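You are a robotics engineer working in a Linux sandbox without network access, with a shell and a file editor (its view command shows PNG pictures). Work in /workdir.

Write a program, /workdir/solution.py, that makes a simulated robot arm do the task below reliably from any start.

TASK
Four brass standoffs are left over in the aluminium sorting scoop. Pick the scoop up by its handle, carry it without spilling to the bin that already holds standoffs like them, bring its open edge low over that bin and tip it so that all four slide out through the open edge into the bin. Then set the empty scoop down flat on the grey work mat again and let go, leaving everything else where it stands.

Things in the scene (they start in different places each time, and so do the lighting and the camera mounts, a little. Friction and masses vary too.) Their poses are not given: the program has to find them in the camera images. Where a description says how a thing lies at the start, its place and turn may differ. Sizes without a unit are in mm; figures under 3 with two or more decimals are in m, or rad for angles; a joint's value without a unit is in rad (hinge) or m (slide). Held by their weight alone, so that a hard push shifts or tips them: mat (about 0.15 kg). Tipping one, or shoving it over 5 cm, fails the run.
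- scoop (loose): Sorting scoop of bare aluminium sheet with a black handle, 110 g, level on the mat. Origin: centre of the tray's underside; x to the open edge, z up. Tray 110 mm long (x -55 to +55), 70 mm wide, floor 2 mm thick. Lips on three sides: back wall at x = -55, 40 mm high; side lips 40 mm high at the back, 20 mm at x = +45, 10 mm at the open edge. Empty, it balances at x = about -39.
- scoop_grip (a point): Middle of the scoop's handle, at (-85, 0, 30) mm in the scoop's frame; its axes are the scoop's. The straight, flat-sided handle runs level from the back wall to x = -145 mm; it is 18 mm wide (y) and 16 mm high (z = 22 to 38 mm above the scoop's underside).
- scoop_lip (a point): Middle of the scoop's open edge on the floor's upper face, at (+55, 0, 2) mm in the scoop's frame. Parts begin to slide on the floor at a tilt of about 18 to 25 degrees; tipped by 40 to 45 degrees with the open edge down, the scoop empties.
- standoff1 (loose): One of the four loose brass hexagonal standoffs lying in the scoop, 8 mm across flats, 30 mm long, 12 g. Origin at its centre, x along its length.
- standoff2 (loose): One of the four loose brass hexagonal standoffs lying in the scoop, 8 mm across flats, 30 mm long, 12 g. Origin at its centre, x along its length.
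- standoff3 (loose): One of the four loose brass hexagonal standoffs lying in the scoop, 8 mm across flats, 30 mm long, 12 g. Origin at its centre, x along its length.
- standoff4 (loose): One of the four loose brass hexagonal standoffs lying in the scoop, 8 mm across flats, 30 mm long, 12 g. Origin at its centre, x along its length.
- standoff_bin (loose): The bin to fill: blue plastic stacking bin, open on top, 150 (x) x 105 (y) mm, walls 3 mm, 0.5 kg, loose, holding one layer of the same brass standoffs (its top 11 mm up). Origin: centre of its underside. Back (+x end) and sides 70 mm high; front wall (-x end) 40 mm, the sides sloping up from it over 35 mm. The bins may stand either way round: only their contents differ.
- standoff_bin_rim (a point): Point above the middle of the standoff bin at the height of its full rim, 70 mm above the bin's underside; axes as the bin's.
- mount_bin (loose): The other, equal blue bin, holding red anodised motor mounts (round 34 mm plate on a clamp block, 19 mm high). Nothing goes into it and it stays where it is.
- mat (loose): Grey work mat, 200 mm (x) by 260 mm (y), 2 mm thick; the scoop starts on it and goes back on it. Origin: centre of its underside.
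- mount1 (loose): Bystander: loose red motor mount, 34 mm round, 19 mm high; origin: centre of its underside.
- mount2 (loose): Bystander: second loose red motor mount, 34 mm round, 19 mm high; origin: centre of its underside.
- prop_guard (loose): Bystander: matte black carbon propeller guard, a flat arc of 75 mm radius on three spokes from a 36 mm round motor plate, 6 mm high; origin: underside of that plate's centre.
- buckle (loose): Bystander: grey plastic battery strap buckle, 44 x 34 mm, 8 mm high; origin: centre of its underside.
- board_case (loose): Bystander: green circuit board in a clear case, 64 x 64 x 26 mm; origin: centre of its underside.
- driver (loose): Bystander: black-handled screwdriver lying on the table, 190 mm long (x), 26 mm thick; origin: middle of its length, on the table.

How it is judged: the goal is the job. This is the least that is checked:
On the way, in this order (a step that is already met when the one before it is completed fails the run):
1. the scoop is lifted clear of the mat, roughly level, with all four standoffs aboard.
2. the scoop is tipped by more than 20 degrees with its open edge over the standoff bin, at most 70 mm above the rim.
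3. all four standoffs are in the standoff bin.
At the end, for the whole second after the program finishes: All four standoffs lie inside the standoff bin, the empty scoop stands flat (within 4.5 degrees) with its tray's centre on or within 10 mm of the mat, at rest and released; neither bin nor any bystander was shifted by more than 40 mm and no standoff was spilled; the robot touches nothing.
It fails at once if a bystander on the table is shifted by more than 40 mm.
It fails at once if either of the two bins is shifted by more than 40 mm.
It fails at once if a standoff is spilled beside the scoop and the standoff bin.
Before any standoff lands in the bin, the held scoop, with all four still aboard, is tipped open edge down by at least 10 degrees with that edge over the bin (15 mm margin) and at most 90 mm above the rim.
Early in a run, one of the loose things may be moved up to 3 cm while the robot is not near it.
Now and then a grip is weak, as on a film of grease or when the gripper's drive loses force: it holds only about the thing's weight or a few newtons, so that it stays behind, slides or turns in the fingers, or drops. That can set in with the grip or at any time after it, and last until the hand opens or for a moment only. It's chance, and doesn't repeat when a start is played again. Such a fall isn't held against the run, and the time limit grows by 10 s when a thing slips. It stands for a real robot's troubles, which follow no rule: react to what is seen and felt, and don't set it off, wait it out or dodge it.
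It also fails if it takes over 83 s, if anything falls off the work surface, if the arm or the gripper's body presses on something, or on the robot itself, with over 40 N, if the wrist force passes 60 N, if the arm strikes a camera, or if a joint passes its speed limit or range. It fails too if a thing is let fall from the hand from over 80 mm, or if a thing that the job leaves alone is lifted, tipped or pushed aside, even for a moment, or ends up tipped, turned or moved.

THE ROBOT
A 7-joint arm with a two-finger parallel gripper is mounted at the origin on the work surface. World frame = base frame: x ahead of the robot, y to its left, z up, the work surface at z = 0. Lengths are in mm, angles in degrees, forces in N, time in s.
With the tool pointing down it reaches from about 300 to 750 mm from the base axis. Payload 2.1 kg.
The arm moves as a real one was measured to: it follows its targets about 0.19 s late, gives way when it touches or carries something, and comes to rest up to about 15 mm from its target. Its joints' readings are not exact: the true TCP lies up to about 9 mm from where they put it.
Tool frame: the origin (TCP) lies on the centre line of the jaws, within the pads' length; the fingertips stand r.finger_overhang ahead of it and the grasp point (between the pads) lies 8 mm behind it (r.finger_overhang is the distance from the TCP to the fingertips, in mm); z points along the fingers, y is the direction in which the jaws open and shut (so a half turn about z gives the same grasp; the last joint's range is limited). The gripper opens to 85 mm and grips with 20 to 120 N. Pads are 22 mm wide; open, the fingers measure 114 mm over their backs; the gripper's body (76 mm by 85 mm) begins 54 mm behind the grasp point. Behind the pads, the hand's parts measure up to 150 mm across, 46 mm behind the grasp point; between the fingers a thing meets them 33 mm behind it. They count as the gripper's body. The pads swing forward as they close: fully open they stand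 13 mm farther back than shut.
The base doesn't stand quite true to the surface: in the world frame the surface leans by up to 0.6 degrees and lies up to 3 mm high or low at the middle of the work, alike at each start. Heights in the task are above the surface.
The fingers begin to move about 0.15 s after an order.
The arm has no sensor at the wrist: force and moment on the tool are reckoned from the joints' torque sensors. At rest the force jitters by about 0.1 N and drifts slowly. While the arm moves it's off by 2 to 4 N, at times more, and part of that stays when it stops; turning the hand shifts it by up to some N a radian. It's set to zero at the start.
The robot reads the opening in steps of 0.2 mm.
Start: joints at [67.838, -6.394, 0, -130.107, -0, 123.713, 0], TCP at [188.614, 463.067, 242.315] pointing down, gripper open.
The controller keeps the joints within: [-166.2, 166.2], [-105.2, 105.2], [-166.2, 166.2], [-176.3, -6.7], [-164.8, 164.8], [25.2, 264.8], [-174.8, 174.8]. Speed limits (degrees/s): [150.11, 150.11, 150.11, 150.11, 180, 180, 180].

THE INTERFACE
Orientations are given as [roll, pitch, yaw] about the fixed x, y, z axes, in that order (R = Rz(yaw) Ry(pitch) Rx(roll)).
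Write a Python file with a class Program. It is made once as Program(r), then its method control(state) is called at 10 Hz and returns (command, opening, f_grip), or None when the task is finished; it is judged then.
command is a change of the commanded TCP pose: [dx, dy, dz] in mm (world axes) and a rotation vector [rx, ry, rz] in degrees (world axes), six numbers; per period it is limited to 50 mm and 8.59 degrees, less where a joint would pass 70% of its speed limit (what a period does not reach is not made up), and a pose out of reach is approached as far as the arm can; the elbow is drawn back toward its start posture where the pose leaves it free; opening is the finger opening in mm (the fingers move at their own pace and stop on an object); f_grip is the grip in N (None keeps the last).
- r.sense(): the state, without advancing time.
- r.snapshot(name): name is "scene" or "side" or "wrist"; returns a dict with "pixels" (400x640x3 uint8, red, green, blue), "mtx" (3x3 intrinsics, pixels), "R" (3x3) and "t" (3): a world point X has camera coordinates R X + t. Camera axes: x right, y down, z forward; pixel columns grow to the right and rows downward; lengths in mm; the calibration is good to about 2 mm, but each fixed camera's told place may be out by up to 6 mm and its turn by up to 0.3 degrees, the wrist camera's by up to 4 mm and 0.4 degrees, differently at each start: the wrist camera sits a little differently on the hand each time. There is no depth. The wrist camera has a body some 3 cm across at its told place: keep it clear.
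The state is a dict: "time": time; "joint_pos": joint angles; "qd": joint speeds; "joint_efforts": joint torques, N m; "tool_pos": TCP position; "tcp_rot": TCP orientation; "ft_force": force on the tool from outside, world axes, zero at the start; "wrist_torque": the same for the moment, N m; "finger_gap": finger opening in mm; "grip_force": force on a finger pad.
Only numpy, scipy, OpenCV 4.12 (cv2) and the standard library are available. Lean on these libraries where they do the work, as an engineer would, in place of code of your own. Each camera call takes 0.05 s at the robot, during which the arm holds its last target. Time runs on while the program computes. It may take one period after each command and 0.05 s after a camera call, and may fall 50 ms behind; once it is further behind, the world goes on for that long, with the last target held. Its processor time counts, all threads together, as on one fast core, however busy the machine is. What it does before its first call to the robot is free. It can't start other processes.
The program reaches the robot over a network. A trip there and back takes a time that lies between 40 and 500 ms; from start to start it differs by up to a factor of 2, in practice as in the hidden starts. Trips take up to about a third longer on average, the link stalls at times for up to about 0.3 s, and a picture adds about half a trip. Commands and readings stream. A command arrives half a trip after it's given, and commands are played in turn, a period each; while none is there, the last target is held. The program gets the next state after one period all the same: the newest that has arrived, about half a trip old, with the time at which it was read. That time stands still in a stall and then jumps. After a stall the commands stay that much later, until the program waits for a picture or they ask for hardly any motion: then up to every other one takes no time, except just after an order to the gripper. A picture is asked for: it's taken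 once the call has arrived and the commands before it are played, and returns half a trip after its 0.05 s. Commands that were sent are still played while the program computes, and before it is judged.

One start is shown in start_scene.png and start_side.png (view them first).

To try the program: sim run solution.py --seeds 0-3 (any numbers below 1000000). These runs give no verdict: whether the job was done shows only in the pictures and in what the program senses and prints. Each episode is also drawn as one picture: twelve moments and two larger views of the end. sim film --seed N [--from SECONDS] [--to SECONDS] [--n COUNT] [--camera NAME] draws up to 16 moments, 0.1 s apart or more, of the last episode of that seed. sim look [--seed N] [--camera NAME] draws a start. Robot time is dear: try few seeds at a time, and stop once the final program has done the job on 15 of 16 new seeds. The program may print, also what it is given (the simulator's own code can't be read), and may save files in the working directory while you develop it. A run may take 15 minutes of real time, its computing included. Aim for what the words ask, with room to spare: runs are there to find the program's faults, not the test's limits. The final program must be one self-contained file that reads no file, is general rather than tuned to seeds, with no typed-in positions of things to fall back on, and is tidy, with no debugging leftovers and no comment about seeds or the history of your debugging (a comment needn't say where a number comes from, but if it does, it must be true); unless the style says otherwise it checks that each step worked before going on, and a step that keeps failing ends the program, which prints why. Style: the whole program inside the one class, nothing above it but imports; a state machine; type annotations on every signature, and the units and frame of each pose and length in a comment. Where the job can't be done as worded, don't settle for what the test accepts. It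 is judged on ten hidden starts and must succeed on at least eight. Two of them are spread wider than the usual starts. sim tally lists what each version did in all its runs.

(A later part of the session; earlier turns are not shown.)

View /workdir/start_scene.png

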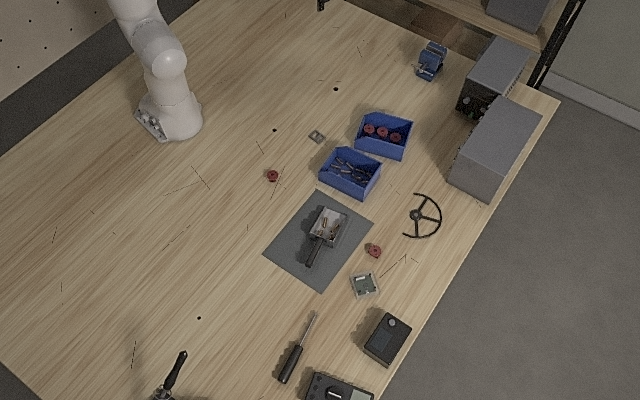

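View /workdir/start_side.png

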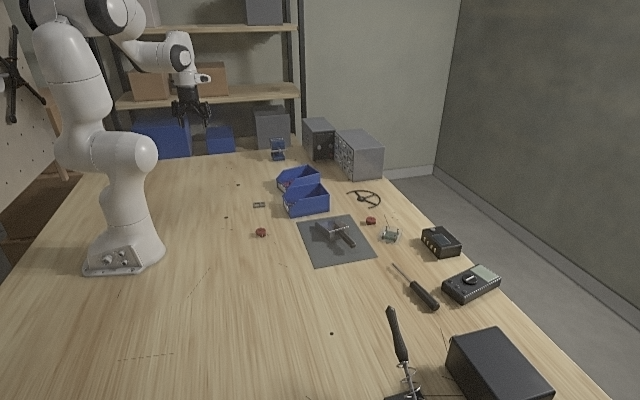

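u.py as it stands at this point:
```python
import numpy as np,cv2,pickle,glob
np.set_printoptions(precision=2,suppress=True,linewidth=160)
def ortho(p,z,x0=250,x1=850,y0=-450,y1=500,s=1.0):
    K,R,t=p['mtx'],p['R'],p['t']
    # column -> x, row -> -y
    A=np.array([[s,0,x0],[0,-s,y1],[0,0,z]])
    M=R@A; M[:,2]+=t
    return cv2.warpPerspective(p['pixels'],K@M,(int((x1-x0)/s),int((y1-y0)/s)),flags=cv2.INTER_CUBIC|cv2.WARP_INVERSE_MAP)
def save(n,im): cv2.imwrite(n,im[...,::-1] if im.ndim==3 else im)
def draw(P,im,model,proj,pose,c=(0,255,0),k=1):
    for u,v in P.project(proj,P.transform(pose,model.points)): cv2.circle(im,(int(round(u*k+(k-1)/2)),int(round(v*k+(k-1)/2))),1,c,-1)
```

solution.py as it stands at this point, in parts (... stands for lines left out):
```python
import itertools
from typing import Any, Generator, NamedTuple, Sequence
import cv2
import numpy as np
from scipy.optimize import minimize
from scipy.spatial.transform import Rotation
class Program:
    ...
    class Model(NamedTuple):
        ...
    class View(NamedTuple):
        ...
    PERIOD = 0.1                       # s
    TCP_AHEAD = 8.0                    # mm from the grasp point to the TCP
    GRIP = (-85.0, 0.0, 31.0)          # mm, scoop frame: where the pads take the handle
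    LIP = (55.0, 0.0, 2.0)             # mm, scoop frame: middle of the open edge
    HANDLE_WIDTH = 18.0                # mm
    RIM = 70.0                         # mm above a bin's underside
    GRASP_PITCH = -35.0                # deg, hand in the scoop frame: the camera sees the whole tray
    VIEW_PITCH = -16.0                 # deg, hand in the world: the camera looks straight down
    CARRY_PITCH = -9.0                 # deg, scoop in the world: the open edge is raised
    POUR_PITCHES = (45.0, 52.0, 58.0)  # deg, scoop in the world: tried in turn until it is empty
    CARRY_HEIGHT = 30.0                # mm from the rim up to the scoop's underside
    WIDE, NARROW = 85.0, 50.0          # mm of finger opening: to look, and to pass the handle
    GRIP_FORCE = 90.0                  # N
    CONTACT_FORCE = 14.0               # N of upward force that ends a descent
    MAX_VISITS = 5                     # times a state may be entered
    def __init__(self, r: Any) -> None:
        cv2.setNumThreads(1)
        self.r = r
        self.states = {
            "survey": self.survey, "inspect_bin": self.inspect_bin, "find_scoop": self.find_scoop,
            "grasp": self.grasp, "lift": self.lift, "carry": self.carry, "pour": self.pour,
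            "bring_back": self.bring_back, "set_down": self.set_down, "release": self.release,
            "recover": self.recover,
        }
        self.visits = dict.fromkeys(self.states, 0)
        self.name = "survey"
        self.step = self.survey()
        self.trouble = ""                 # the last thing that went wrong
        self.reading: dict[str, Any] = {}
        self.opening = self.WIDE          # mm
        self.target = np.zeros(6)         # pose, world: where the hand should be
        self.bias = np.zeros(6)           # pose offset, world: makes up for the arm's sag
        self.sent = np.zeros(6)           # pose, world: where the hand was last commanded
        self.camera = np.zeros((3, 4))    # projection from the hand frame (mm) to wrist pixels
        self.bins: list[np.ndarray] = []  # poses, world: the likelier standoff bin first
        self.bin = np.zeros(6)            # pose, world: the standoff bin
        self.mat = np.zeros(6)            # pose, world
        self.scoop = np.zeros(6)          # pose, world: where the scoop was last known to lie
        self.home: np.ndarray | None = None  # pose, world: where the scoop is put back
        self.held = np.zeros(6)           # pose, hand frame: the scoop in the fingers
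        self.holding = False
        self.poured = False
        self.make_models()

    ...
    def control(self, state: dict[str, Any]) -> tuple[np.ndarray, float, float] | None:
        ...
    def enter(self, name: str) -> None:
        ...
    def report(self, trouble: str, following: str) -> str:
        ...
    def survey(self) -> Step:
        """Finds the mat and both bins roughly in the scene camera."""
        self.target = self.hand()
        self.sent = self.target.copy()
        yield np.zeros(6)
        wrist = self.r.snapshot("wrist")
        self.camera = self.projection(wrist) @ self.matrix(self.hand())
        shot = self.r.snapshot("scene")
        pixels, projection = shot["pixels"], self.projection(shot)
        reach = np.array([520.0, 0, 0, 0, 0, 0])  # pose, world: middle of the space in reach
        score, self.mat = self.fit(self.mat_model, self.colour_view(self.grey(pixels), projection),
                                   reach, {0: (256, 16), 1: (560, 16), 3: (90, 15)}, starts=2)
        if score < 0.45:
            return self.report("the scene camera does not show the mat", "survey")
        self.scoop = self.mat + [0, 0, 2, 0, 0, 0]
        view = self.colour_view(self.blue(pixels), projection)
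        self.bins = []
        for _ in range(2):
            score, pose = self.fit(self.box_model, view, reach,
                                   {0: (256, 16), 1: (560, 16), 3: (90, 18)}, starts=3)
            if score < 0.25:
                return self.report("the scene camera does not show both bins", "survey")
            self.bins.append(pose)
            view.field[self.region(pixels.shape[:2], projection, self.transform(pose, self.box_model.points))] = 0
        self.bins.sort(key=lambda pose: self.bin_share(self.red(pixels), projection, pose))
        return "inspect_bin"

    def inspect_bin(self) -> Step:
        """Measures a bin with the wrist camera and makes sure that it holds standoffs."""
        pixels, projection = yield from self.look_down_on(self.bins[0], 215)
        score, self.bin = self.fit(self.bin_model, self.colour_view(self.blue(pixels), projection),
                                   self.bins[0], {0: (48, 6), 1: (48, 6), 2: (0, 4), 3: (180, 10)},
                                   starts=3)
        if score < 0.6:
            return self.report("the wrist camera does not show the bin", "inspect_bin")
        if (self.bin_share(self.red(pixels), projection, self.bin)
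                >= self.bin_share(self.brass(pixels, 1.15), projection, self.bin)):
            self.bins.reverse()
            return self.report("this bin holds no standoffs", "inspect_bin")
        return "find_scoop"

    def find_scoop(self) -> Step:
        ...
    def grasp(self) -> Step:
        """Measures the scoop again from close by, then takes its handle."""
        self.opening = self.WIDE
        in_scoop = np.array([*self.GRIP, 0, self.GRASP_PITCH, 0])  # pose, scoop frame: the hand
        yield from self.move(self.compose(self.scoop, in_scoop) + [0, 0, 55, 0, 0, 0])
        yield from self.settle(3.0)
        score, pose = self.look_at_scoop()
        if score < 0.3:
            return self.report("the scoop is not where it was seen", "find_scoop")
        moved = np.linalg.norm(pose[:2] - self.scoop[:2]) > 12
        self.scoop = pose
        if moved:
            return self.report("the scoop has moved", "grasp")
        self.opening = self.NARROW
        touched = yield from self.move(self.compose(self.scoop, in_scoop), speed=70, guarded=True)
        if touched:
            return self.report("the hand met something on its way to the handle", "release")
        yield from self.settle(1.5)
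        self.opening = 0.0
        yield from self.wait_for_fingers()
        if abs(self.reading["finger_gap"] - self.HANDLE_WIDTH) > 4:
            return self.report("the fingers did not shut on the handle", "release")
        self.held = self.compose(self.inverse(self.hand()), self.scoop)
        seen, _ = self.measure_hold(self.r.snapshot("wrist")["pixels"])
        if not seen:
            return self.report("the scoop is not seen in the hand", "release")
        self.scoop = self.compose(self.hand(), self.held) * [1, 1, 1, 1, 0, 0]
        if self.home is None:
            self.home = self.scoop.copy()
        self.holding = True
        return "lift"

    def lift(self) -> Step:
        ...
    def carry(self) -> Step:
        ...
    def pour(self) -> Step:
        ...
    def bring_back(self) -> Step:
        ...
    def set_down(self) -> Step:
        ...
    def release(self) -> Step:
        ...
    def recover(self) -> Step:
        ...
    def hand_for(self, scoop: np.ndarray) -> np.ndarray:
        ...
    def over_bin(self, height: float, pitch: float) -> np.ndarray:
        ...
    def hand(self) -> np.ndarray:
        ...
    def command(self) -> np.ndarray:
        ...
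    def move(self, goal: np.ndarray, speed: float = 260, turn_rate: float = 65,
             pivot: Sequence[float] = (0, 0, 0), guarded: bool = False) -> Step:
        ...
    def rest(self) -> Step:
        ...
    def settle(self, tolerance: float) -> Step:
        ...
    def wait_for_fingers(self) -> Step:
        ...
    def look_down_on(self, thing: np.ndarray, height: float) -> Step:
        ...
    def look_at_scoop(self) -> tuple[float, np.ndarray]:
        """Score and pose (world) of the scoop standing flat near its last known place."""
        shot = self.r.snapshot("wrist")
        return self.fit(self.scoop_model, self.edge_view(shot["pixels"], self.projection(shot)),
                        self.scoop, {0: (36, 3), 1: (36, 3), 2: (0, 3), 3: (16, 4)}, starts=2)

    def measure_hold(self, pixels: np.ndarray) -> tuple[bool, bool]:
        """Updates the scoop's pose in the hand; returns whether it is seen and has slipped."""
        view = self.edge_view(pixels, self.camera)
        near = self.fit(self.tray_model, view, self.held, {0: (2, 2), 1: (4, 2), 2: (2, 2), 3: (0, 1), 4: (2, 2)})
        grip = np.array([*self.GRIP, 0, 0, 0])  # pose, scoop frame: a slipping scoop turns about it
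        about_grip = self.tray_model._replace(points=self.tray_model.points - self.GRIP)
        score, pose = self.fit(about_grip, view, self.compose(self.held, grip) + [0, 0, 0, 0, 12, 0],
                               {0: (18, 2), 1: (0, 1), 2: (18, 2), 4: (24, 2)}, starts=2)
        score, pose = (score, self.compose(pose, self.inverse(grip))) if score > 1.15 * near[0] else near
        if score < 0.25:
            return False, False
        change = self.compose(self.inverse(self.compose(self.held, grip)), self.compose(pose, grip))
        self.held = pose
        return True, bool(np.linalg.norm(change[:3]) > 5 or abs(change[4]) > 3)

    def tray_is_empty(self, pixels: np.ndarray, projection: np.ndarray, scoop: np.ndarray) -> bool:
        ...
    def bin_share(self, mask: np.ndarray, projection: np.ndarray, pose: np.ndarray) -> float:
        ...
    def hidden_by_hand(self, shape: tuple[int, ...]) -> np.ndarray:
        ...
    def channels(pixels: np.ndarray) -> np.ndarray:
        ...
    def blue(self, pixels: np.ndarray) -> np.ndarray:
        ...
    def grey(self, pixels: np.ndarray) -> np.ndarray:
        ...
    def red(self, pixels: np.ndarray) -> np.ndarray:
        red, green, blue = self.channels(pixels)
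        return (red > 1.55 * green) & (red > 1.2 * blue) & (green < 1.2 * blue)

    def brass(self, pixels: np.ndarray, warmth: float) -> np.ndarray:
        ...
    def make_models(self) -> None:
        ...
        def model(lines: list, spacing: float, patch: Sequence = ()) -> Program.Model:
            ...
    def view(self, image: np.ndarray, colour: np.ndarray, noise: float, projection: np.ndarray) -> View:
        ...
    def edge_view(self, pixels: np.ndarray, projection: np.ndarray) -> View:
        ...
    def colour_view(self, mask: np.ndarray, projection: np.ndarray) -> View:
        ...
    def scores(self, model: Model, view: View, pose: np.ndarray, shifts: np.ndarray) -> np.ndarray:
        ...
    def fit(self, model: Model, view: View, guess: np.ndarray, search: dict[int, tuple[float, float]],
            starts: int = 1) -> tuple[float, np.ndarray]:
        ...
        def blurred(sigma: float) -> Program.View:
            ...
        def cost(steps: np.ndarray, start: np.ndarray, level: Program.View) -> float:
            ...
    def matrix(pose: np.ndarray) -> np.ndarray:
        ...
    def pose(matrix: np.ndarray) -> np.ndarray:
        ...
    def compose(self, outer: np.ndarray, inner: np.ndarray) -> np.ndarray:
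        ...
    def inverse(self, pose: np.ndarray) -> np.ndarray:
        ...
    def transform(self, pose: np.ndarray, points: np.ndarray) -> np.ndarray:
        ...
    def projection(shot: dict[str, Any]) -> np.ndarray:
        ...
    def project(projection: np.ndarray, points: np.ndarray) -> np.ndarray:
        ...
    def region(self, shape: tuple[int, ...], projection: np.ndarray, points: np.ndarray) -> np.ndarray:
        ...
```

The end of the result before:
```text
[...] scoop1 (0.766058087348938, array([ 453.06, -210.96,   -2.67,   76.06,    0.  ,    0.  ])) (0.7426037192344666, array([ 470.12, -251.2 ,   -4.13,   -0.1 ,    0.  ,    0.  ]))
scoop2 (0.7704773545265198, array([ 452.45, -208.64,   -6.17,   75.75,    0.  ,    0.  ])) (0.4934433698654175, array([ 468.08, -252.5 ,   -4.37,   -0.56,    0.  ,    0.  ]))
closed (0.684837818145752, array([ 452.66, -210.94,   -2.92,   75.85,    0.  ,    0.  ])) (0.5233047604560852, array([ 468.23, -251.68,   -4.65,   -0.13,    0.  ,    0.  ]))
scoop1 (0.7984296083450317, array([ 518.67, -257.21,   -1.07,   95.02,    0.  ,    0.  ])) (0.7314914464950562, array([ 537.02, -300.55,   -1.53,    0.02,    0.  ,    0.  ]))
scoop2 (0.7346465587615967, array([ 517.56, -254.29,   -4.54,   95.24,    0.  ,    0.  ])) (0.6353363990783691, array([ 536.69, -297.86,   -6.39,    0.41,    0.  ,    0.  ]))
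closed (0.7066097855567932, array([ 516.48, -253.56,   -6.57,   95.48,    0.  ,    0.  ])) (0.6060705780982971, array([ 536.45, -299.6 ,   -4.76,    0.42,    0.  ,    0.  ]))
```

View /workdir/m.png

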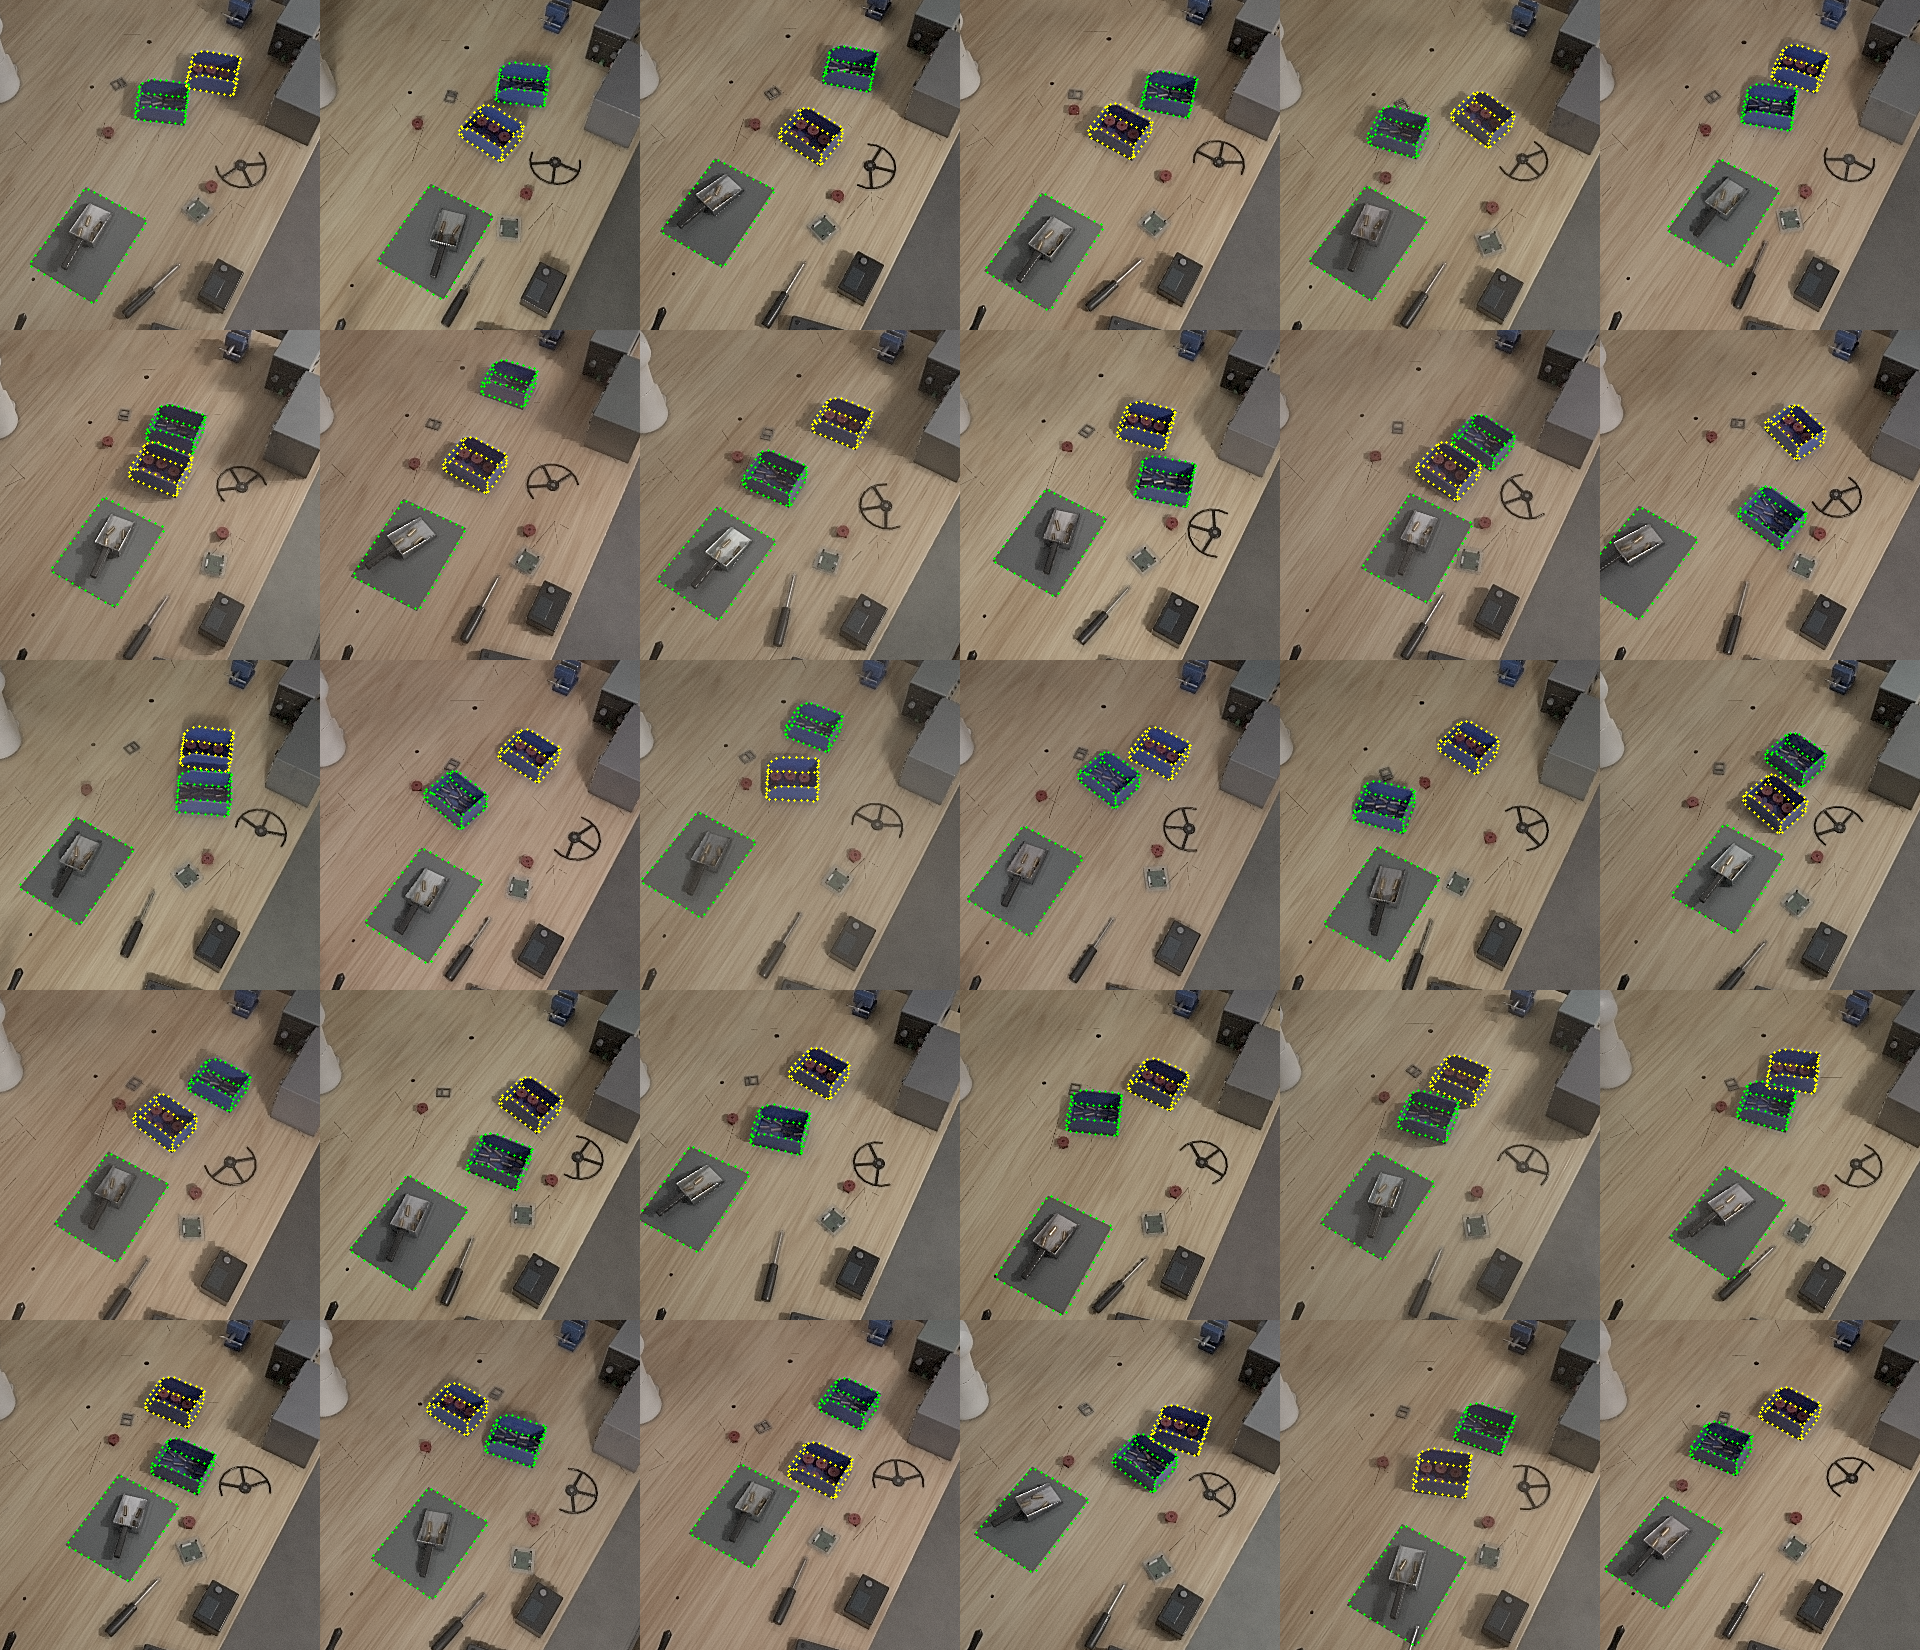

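```bash
cd /workdir; python3 - <<'E'
s=open('solution.py').read()
s=s.replace("return (red > 1.55 * green) & (red > 1.2 * blue) & (green < 1.2 * blue)","return (red > 1.3 * green) & (green - blue < 0.2 * (red - blue)) & (red > blue)")
open('solution.py','w').write(s)
E
cat > t4.py <<'E'
from u import *; import solution
P=solution.Program(None);o=[]
for f in sorted(glob.glob('d/q*.pkl')):
    d,l=pickle.load(open(f,'rb')); g=np.r_[d['scoop1']['cmd'][:2],0,0,0,0]+[0,30,0,0,0,0]
    for k in ('scoop1','scoop2'):
        s=d[k]; px,pr=s['pixels'],P.projection(s)
        c=P.fit(P.scoop_model,P.edge_view(px,pr),g,{0: (110, 5), 1: (120, 5), 2: (0, 4), 3: (180, 6)}, starts=4)
        ch=P.channels(px); w=(ch[0]-ch[2])/(ch[0]+ch[2]); v=P.view(w,0*w,0.05,pr)
        m=P.fit(P.mat_model,v,g,{0: (48, 6), 1: (48, 6), 2: (0, 4), 3: (12, 4)})
        for _ in range(3): m=P.fit(P.mat_model,v,m[1],{i:(0,2) for i in range(6)})
        c6=c
        for _ in range(3): c6=P.fit(P.scoop_model,P.edge_view(px,pr),c6[1],{i:(0,2) for i in range(6)})
        print(k,c[1],c6,'\n   mat',m, 'scoop in mat',P.compose(P.inverse(m[1]),c[1]))
    im=cv2.resize(px,None,fx=3,fy=3,interpolation=cv2.INTER_CUBIC); draw(P,im,P.scoop_model,pr,c[1],k=3); o.append(im[100:1100,510:1170])
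save('m.png',np.hstack(o))
E
python3 t4.py
```

View /workdir/m.png

```text
scoop1 [ 602.64 -206.44   -5.96  104.99    0.      0.  ] (0.7983494997024536, array([ 602.53, -206.36,   -5.99,  104.92,    0.86,    0.4 ])) 
   mat (0.17039379477500916, array([ 584.78, -241.89,   -4.31,    0.11,   -0.01,   -1.28])) scoop in mat [ 17.92  35.45  -0.87 104.89  -1.24  -0.32]
scoop2 [ 600.1  -202.06  -10.12  105.68    0.      0.  ] (0.6281342506408691, array([ 597.7 , -202.38,  -10.69,  106.09,   -0.35,    3.05])) 
   mat (0.14869600534439087, array([ 583.09, -239.65,   -7.52,    0.04,    0.09,   -0.65])) scoop in mat [ 17.04  37.61  -2.15 105.65  -0.6   -0.26]
scoop1 [ 453.06 -210.96   -2.67   76.06    0.      0.  ] (0.7711895704269409, array([ 451.25, -210.53,   -2.75,   75.54,   -1.23,    4.11])) 
   mat (0.1887487769126892, array([ 470.82, -251.1 ,   -7.2 ,   -0.2 ,    0.23,   -0.26])) scoop in mat [-17.91  40.06   4.64  76.26  -0.31  -0.16]
scoop2 [ 452.45 -208.64   -6.17   75.75    0.      0.  ] (0.7716249227523804, array([ 451.17, -208.01,   -7.43,   75.4 ,   -0.59,    2.22])) 
   mat (0.14650467038154602, array([ 468.48, -247.56,   -9.2 ,   -0.14,    0.23,   -0.73])) scoop in mat [-16.14  38.84   3.46  75.89  -0.76  -0.05]
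scoop1 [ 518.67 -257.21   -1.07   95.02    0.      0.  ] (0.7997064590454102, array([ 517.93, -257.2 ,   -0.96,   94.91,   -0.05,    1.44])) 
   mat (0.1614001840353012, array([ 537.95, -299.21,   -4.44,    0.39,    0.31,   -1.24])) scoop in mat [-19.01  42.06   4.18  94.63  -1.21  -0.4 ]
scoop2 [ 517.56 -254.29   -4.54   95.24    0.      0.  ] (0.7473002076148987, array([ 517.15, -254.83,   -3.94,   95.32,    0.8 ,    1.12])) 
   mat (0.14147362112998962, array([ 536.9 , -296.47,   -6.88,    0.25,    0.34,   -1.35])) scoop in mat [-19.17  42.2    3.22  94.99  -1.32  -0.45]
```

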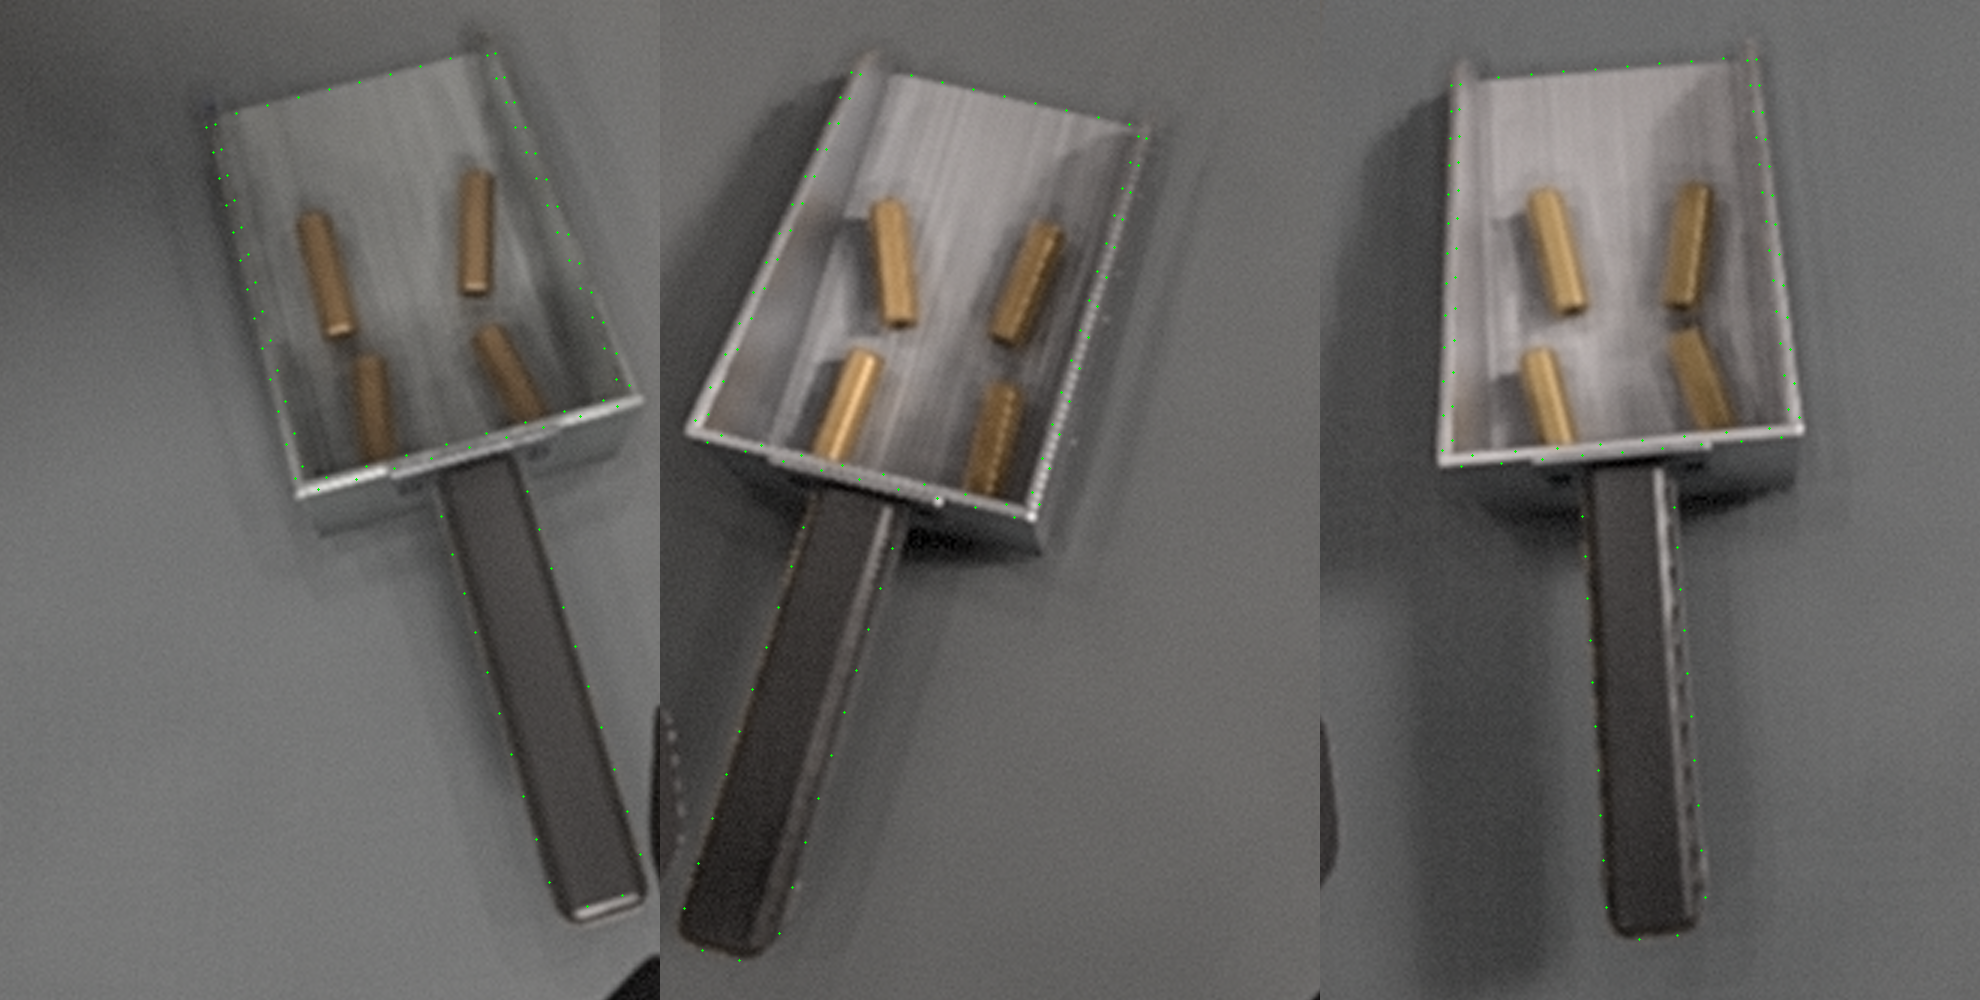

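```bash
cd /workdir; python3 - <<'E'
s=open('solution.py').read()
def rep(a,b):
    global s
    assert s.count(a)==1,a
    s=s.replace(a,b)
rep('''        """Score and pose (world) of the scoop standing flat near its last known place."""
        shot = self.r.snapshot("wrist")
        return self.fit(self.scoop_model, self.edge_view(shot["pixels"], self.projection(shot)),
                        self.scoop, {0: (36, 3), 1: (36, 3), 2: (0, 3), 3: (16, 4)}, starts=2)
''','''        """Score and pose (world) of the scoop standing flat near its last known place.

        The mat, being larger, gives the height better than the scoop does, if it is in sight.
        """
        shot = self.r.snapshot("wrist")
        pixels, projection = shot["pixels"], self.projection(shot)
        guess, search = self.scoop.copy(), {0: (36, 3), 1: (36, 3), 3: (16, 4)}
        score, mat = self.fit(self.mat_model, self.colour_view(self.grey(pixels), projection),
                              self.mat, {0: (36, 4), 1: (36, 4), 2: (4, 4), 3: (12, 4)})
        if score > 0.55:
            self.mat, guess[2] = mat, mat[2] + 2
        else:
            search[2] = (0, 3)
        return self.fit(self.scoop_model, self.edge_view(pixels, projection), guess, search, starts=2)
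''')
rep('''        seen, _ = self.measure_hold(self.r.snapshot("wrist")["pixels"])
        if not seen:
            return self.report("the scoop is not seen in the hand", "release")
        self.scoop = self.compose(self.hand(), self.held) * [1, 1, 1, 1, 0, 0]
''','''        score, self.held = self.fit(self.tray_model, self.edge_view(self.r.snapshot("wrist")["pixels"], self.camera),
                                    self.held, {0: (4, 2), 1: (8, 2), 2: (4, 2), 3: (2, 1), 4: (0, 1)})
        if score < 0.25:
            return self.report("the scoop is not seen in the hand", "release")
        self.scoop = self.compose(self.hand(), self.held)
''')
rep('''        self.held = pose
        return True, bool(np.linalg.norm(change[:3]) > 5 or abs(change[4]) > 3)
''','''        slipped = bool(np.linalg.norm(change[:3]) > 5 or abs(change[4]) > 2.5)
        if slipped:
            self.held = pose
        return True, slipped
''')
rep("{0: (2, 2), 1: (4, 2), 2: (2, 2), 3: (0, 1), 4: (2, 2)}","{0: (0, 1), 1: (0, 1), 2: (0, 1), 4: (0, 1)}")
open('solution.py','w').write(s)
E
cat > wrap.txt <<'E'

import pickle as _pk, time as _t
_Base=Program
class _R:
    def __init__(s,r,o): s.r=r; s.o=o
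    def snapshot(s,n):
        d=s.r.snapshot(n); s.o.shots.append(dict(d,cam=n,state=s.o.name,time=s.o.reading['time'],held=s.o.held.copy(),hand=s.o.hand(),fits=[])); return d
    def sense(s): return s.r.sense()
class Program(_Base):
    def __init__(s,r):
        s.shots=[]; s.log=[]; s.fn=f'd/r{_t.time_ns()}.pkl'; np.set_printoptions(precision=1,suppress=True,linewidth=200)
        super().__init__(_R(r,s)); print(s.fn)
    def fit(s,model,view,*a,**k):
        x=super().fit(model,view,*a,**k); s.shots[-1]['fits'].append((model.points,view.projection,x))
        nm=[n for n in ('mat','bin','box','scoop','tray') if getattr(s,n+'_model') is model]
        if nm: print(f"    {nm[0]} {x[0]:.2f}",x[1])
        else: print(f"    wide {x[0]:.2f}",s.compose(x[1],s.inverse(np.array([*s.GRIP,0,0,0]))))
        return x
    def dump(s): _pk.dump((s.shots,s.log,s.camera),open(s.fn,'wb'))
    def enter(s,n):
        print(f"{s.reading['time']:.1f} -> {n} bias",s.bias,'gap',s.reading['finger_gap'],s.reading['grip_force'],'q',s.reading['joint_pos']); super().enter(n)
        if n not in ('inspect_bin','find_scoop','grasp'): s.dump()
    def control(s,st):
        s.log.append((st,s.name,s.target.copy()))
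        if s.holding and len(s.log)%15==0: s.dump()
        return super().control(st)
E
cat > go.sh <<'E'
cat solution.py wrap.txt > dev.py; sim run dev.py --seeds $1
E
sh go.sh 0-1
```

```text
seed 0: ran (35.5 s, 0.61 s of it while the program computed)
  peaks (forces smoothed over 0.04 s; joint_speed as a share of its limit): {'wrist_N': 2.4, 'joint_speed': 0.27}
  printed:
    d/r1799216388814861722.pkl
        mat 0.78 [ 536.9 -282.9    0.     0.6    0.     0. ]
        box 0.73 [482.7 201.2   0.   23.2   0.    0. ]
        box 0.69 [566.1 383.1   0.   18.3   0.    0. ]
    0.0 -> inspect_bin bias [0. 0. 0. 0. 0. 0.] gap 85.491 0.0 q [  67.8   -6.3    0.  -130.1    0.   123.7    0. ]
        bin 1.01 [496.1 179.3   7.8  22.4   0.    0. ]
    5.0 -> find_scoop bias [0. 0. 0. 0. 0. 0.] gap 85.077 0.0 q [  26.    -4.9  -14.8 -135.2   18.5  130.9   88. ]
        scoop 0.77 [ 518.3 -257.2   -1.4   95.     0.     0. ]
        mat 0.93 [ 537.5 -300.    -1.8   -0.     0.     0. ]
    8.4 -> grasp bias [0. 0. 0. 0. 0. 0.] gap 85.077 0.0 q [-25.5  27.1 -13.1 -94.9  19.9 110.9  43.5]
        mat 0.61 [ 537.8 -297.9   -5.6    0.5    0.     0. ]
        scoop 0.68 [ 518.1 -254.8   -3.6   95.4    0.     0. ]
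        tray 0.72 [ 52.9  -0.  -74.6 360.1  36.5   0. ]
    15.2 -> lift bias [ 4.4 -5.4 -0.8  0.6  0.2 -0.9] gap 16.56 87.67566204071045 q [-47.8  52.6   8.6 -76.7  16.9 102.2  36. ]
        tray 0.71 [ 52.9  -0.1 -75.1 360.1  36.4   0. ]
        wide 0.72 [ 52.9  -0.  -74.9   0.1  36.4   0. ]
        tray 0.68 [ 52.8  -0.1 -75.2 360.1  36.4   0. ]
        wide 0.68 [ 52.9  -0.1 -75.5   0.1  36.3   0. ]
    18.5 -> carry bias [ 4.4 -5.4 -0.8  0.6  0.2 -0.9] gap 16.56 87.65309929847717 q [-48.6  49.8   9.7 -75.8  16.5 100.4  36.8]
        tray 0.64 [ 52.5   0.  -76.2 360.1  36.4   0. ]
        wide 0.64 [ 52.5   0.1 -75.9   0.1  36.5   0. ]
        bin 0.07 [504.8 188.6   7.8  23.8   0.    0. ]
    23.8 s, carry: the bin is not in sight below the scoop
    23.8 -> carry bias [-1.3  2.7  8.  -0.5  0.2 -0.5] gap 16.56 87.6597797870636 q [ -29.1   32.2   20.1 -102.9   27.7  104.9   44. ]
        tray 0.64 [ 52.5  -0.  -75.9 360.1  36.5   0. ]
        wide 0.64 [ 52.5  -0.  -75.9   0.1  36.5   0. ]
        bin 0.07 [504.7 188.7   7.8  23.8   0.    0. ]
    26.3 s, carry: the bin is not in sight below the scoop
    26.3 -> carry bias [-1.3  2.7  8.  -0.5  0.2 -0.5] gap 16.56 87.66048431396484 q [ -27.1   31.9   17.9 -102.9   28.7  104.9   44. ]
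        tray 0.64 [ 52.5   0.  -76.  360.1  36.5   0. ]
        wide 0.64 [ 52.5   0.  -76.    0.1  36.5   0. ]
        bin 0.07 [504.6 189.5   7.8  23.4   0.    0. ]
    28.8 s, carry: the bin is not in sight below the scoop
    28.8 -> carry bias [-1.3  2.7  8.  -0.5  0.2 -0.5] gap 16.56 87.66108512878418 q [ -26.1   31.7   16.9 -102.9   29.2  104.9   44. ]
        tray 0.64 [ 52.5   0.  -75.9 360.1  36.5   0. ]
        wide 0.64 [ 52.6   0.  -75.9   0.1  36.5   0. ]
        bin 0.07 [504.8 189.2   7.8  23.3   0.    0. ]
    31.2 s, carry: the bin is not in sight below the scoop
    31.2 -> carry bias [-1.3  2.7  8.  -0.5  0.2 -0.5] gap 16.56 87.66059875488281 q [ -25.7   31.7   16.4 -102.9   29.4  104.9   44. ]
        tray 0.64 [ 52.6   0.  -75.9 360.1  36.5   0. ]
        wide 0.64 [ 52.5   0.  -75.9   0.1  36.5   0. ]
        bin 0.07 [504.5 189.9   7.8  23.2   0.    0. ]
    33.6 s, carry: the bin is not in sight below the scoop
    33.6 -> carry bias [-1.3  2.7  8.  -0.5  0.2 -0.5] gap 16.56 87.66191124916077 q [ -25.6   31.7   16.3 -102.9   29.5  104.9   43.9]
    Stopped: 'carry' was tried 5 times; last, the bin is not in sight below the scoop.
seed 1: ran (34.94 s, 0.53 s of it while the program computed)
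  peaks (forces smoothed over 0.04 s; joint_speed as a share of its limit): {'wrist_N': 5.45, 'joint_speed': 0.48}
  printed:
    d/r1799216388381084451.pkl
        mat 0.94 [ 594.3 -230.8    0.     0.7    0.     0. ]
        box 0.74 [560.7 330.1   0.   21.    0.    0. ]
        box 0.63 [560.9 125.1   0.   -6.6   0.    0. ]
    0.1 -> inspect_bin bias [0. 0. 0. 0. 0. 0.] gap 85.491 0.0 q [  67.8   -6.3    0.  -130.1   -0.   123.7    0. ]
        bin 0.97 [563.7 316.9   8.9  22.1   0.    0. ]
    5.0 -> find_scoop bias [0. 0. 0. 0. 0. 0.] gap 85.077 0.0 q [  30.9   12.7   -9.8 -113.7   21.7  129.    97.5]
        scoop 0.77 [ 601.9 -207.1   -2.6  105.3    0.     0. ]
        mat 0.92 [ 584.3 -243.3   -3.4    0.2    0.     0. ]
    8.6 -> grasp bias [0. 0. 0. 0. 0. 0.] gap 85.077 0.0 q [-23.4  29.9  -8.3 -90.1  19.1 111.   51. ]
        mat 0.67 [ 585.  -241.7   -6.1   -0.2    0.     0. ]
        scoop 0.58 [ 602.9 -205.1   -4.1  105.2    0.     0. ]
        tray 0.55 [ 53.9   5.2 -79.7  -0.7  35.    0.1]
    15.9 -> lift bias [-2.2 -0.2  2.5 -0.4 -1.2  0.4] gap 16.767 87.56669998168945 q [-37.3  73.9  10.6 -38.   12.9  85.2  41. ]
        tray 0.55 [ 53.8   5.3 -80.   -0.7  35.    0.1]
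        wide 0.55 [ 53.8   5.2 -79.9 359.3  35.    0.1]
        tray 0.54 [ 53.8   5.3 -80.   -0.7  35.    0.1]
        wide 0.54 [ 53.8   5.3 -79.9 359.3  35.    0.1]
    18.8 -> carry bias [-2.2 -0.2  2.5 -0.4 -1.2  0.4] gap 16.767 87.53818273544312 q [-37.6  70.6  11.1 -38.   12.8  82.7  42.2]
        tray 0.54 [ 53.8   4.  -74.9  -0.7  36.1   0.1]
        wide 0.54 [ 53.8   3.9 -74.7 359.3  36.2   0.1]
    24.2 s, carry: the scoop slipped on its way to the bin
        bin 0.14 [562.8 301.5   8.9  21.6   0.    0. ]
    24.2 s, carry: the bin is not in sight below the scoop
    24.2 -> carry bias [ 18.  -11.5   9.3   0.2  -0.8  -0.2] gap 16.767 87.605459690094 q [-17.6  39.3  23.9 -91.8  27.7 112.   56.8]
        tray 0.55 [ 53.9   3.9 -74.7  -0.7  36.2   0.1]
        wide 0.55 [ 53.9   3.9 -74.4 359.3  36.2   0.1]
        bin 0.14 [563.1 300.2   8.9  21.7   0.    0. ]
    26.4 s, carry: the bin is not in sight below the scoop
    26.4 -> carry bias [ 18.  -11.5   9.3   0.2  -0.8  -0.2] gap 16.767 87.60586380958557 q [-15.7  39.7  21.6 -91.5  29.6 111.4  56. ]
        tray 0.54 [ 53.9   3.9 -74.5  -0.7  36.2   0.1]
        wide 0.54 [ 53.8   3.9 -74.5 359.3  36.3   0.1]
        bin 0.14 [562.9 300.6   8.9  21.4   0.    0. ]
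    28.6 s, carry: the bin is not in sight below the scoop
    28.6 -> carry bias [ 18.  -11.5   9.3   0.2  -0.8  -0.2] gap 16.767 87.60627150535583 q [-14.9  39.7  20.6 -91.4  30.3 111.2  55.6]
        tray 0.54 [ 53.9   3.9 -74.2  -0.7  36.3   0.1]
        wide 0.54 [ 53.9   3.8 -75.3 359.3  36.    0.1]
        bin 0.14 [562.7 300.9   8.9  21.6   0.    0. ]
    31.0 s, carry: the bin is not in sight below the scoop
    31.0 -> carry bias [ 18.  -11.5   9.3   0.2  -0.8  -0.2] gap 16.767 87.60643601417542 q [-14.5  39.7  20.2 -91.3  30.6 111.1  55.4]
        tray 0.54 [ 53.8   3.8 -74.8  -0.7  36.2   0.1]
        wide 0.54 [ 53.9   3.9 -75.7 359.3  35.9   0.1]
        bin 0.10 [577.1 307.9   8.9  18.6   0.    0. ]
    33.3 s, carry: the bin is not in sight below the scoop
    33.3 -> carry bias [ 18.  -11.5   9.3   0.2  -0.8  -0.2] gap 16.767 87.60608553886414 q [-14.4  39.7  20.  -91.3  30.7 111.1  55.3]
    Stopped: 'carry' was tried 5 times; last, the bin is not in sight below the scoop.
seed 0 drawn, picture: /workdir/pics/film_7_0.png
seed 1 drawn, picture: /workdir/pics/film_7_1.png
2 run
```

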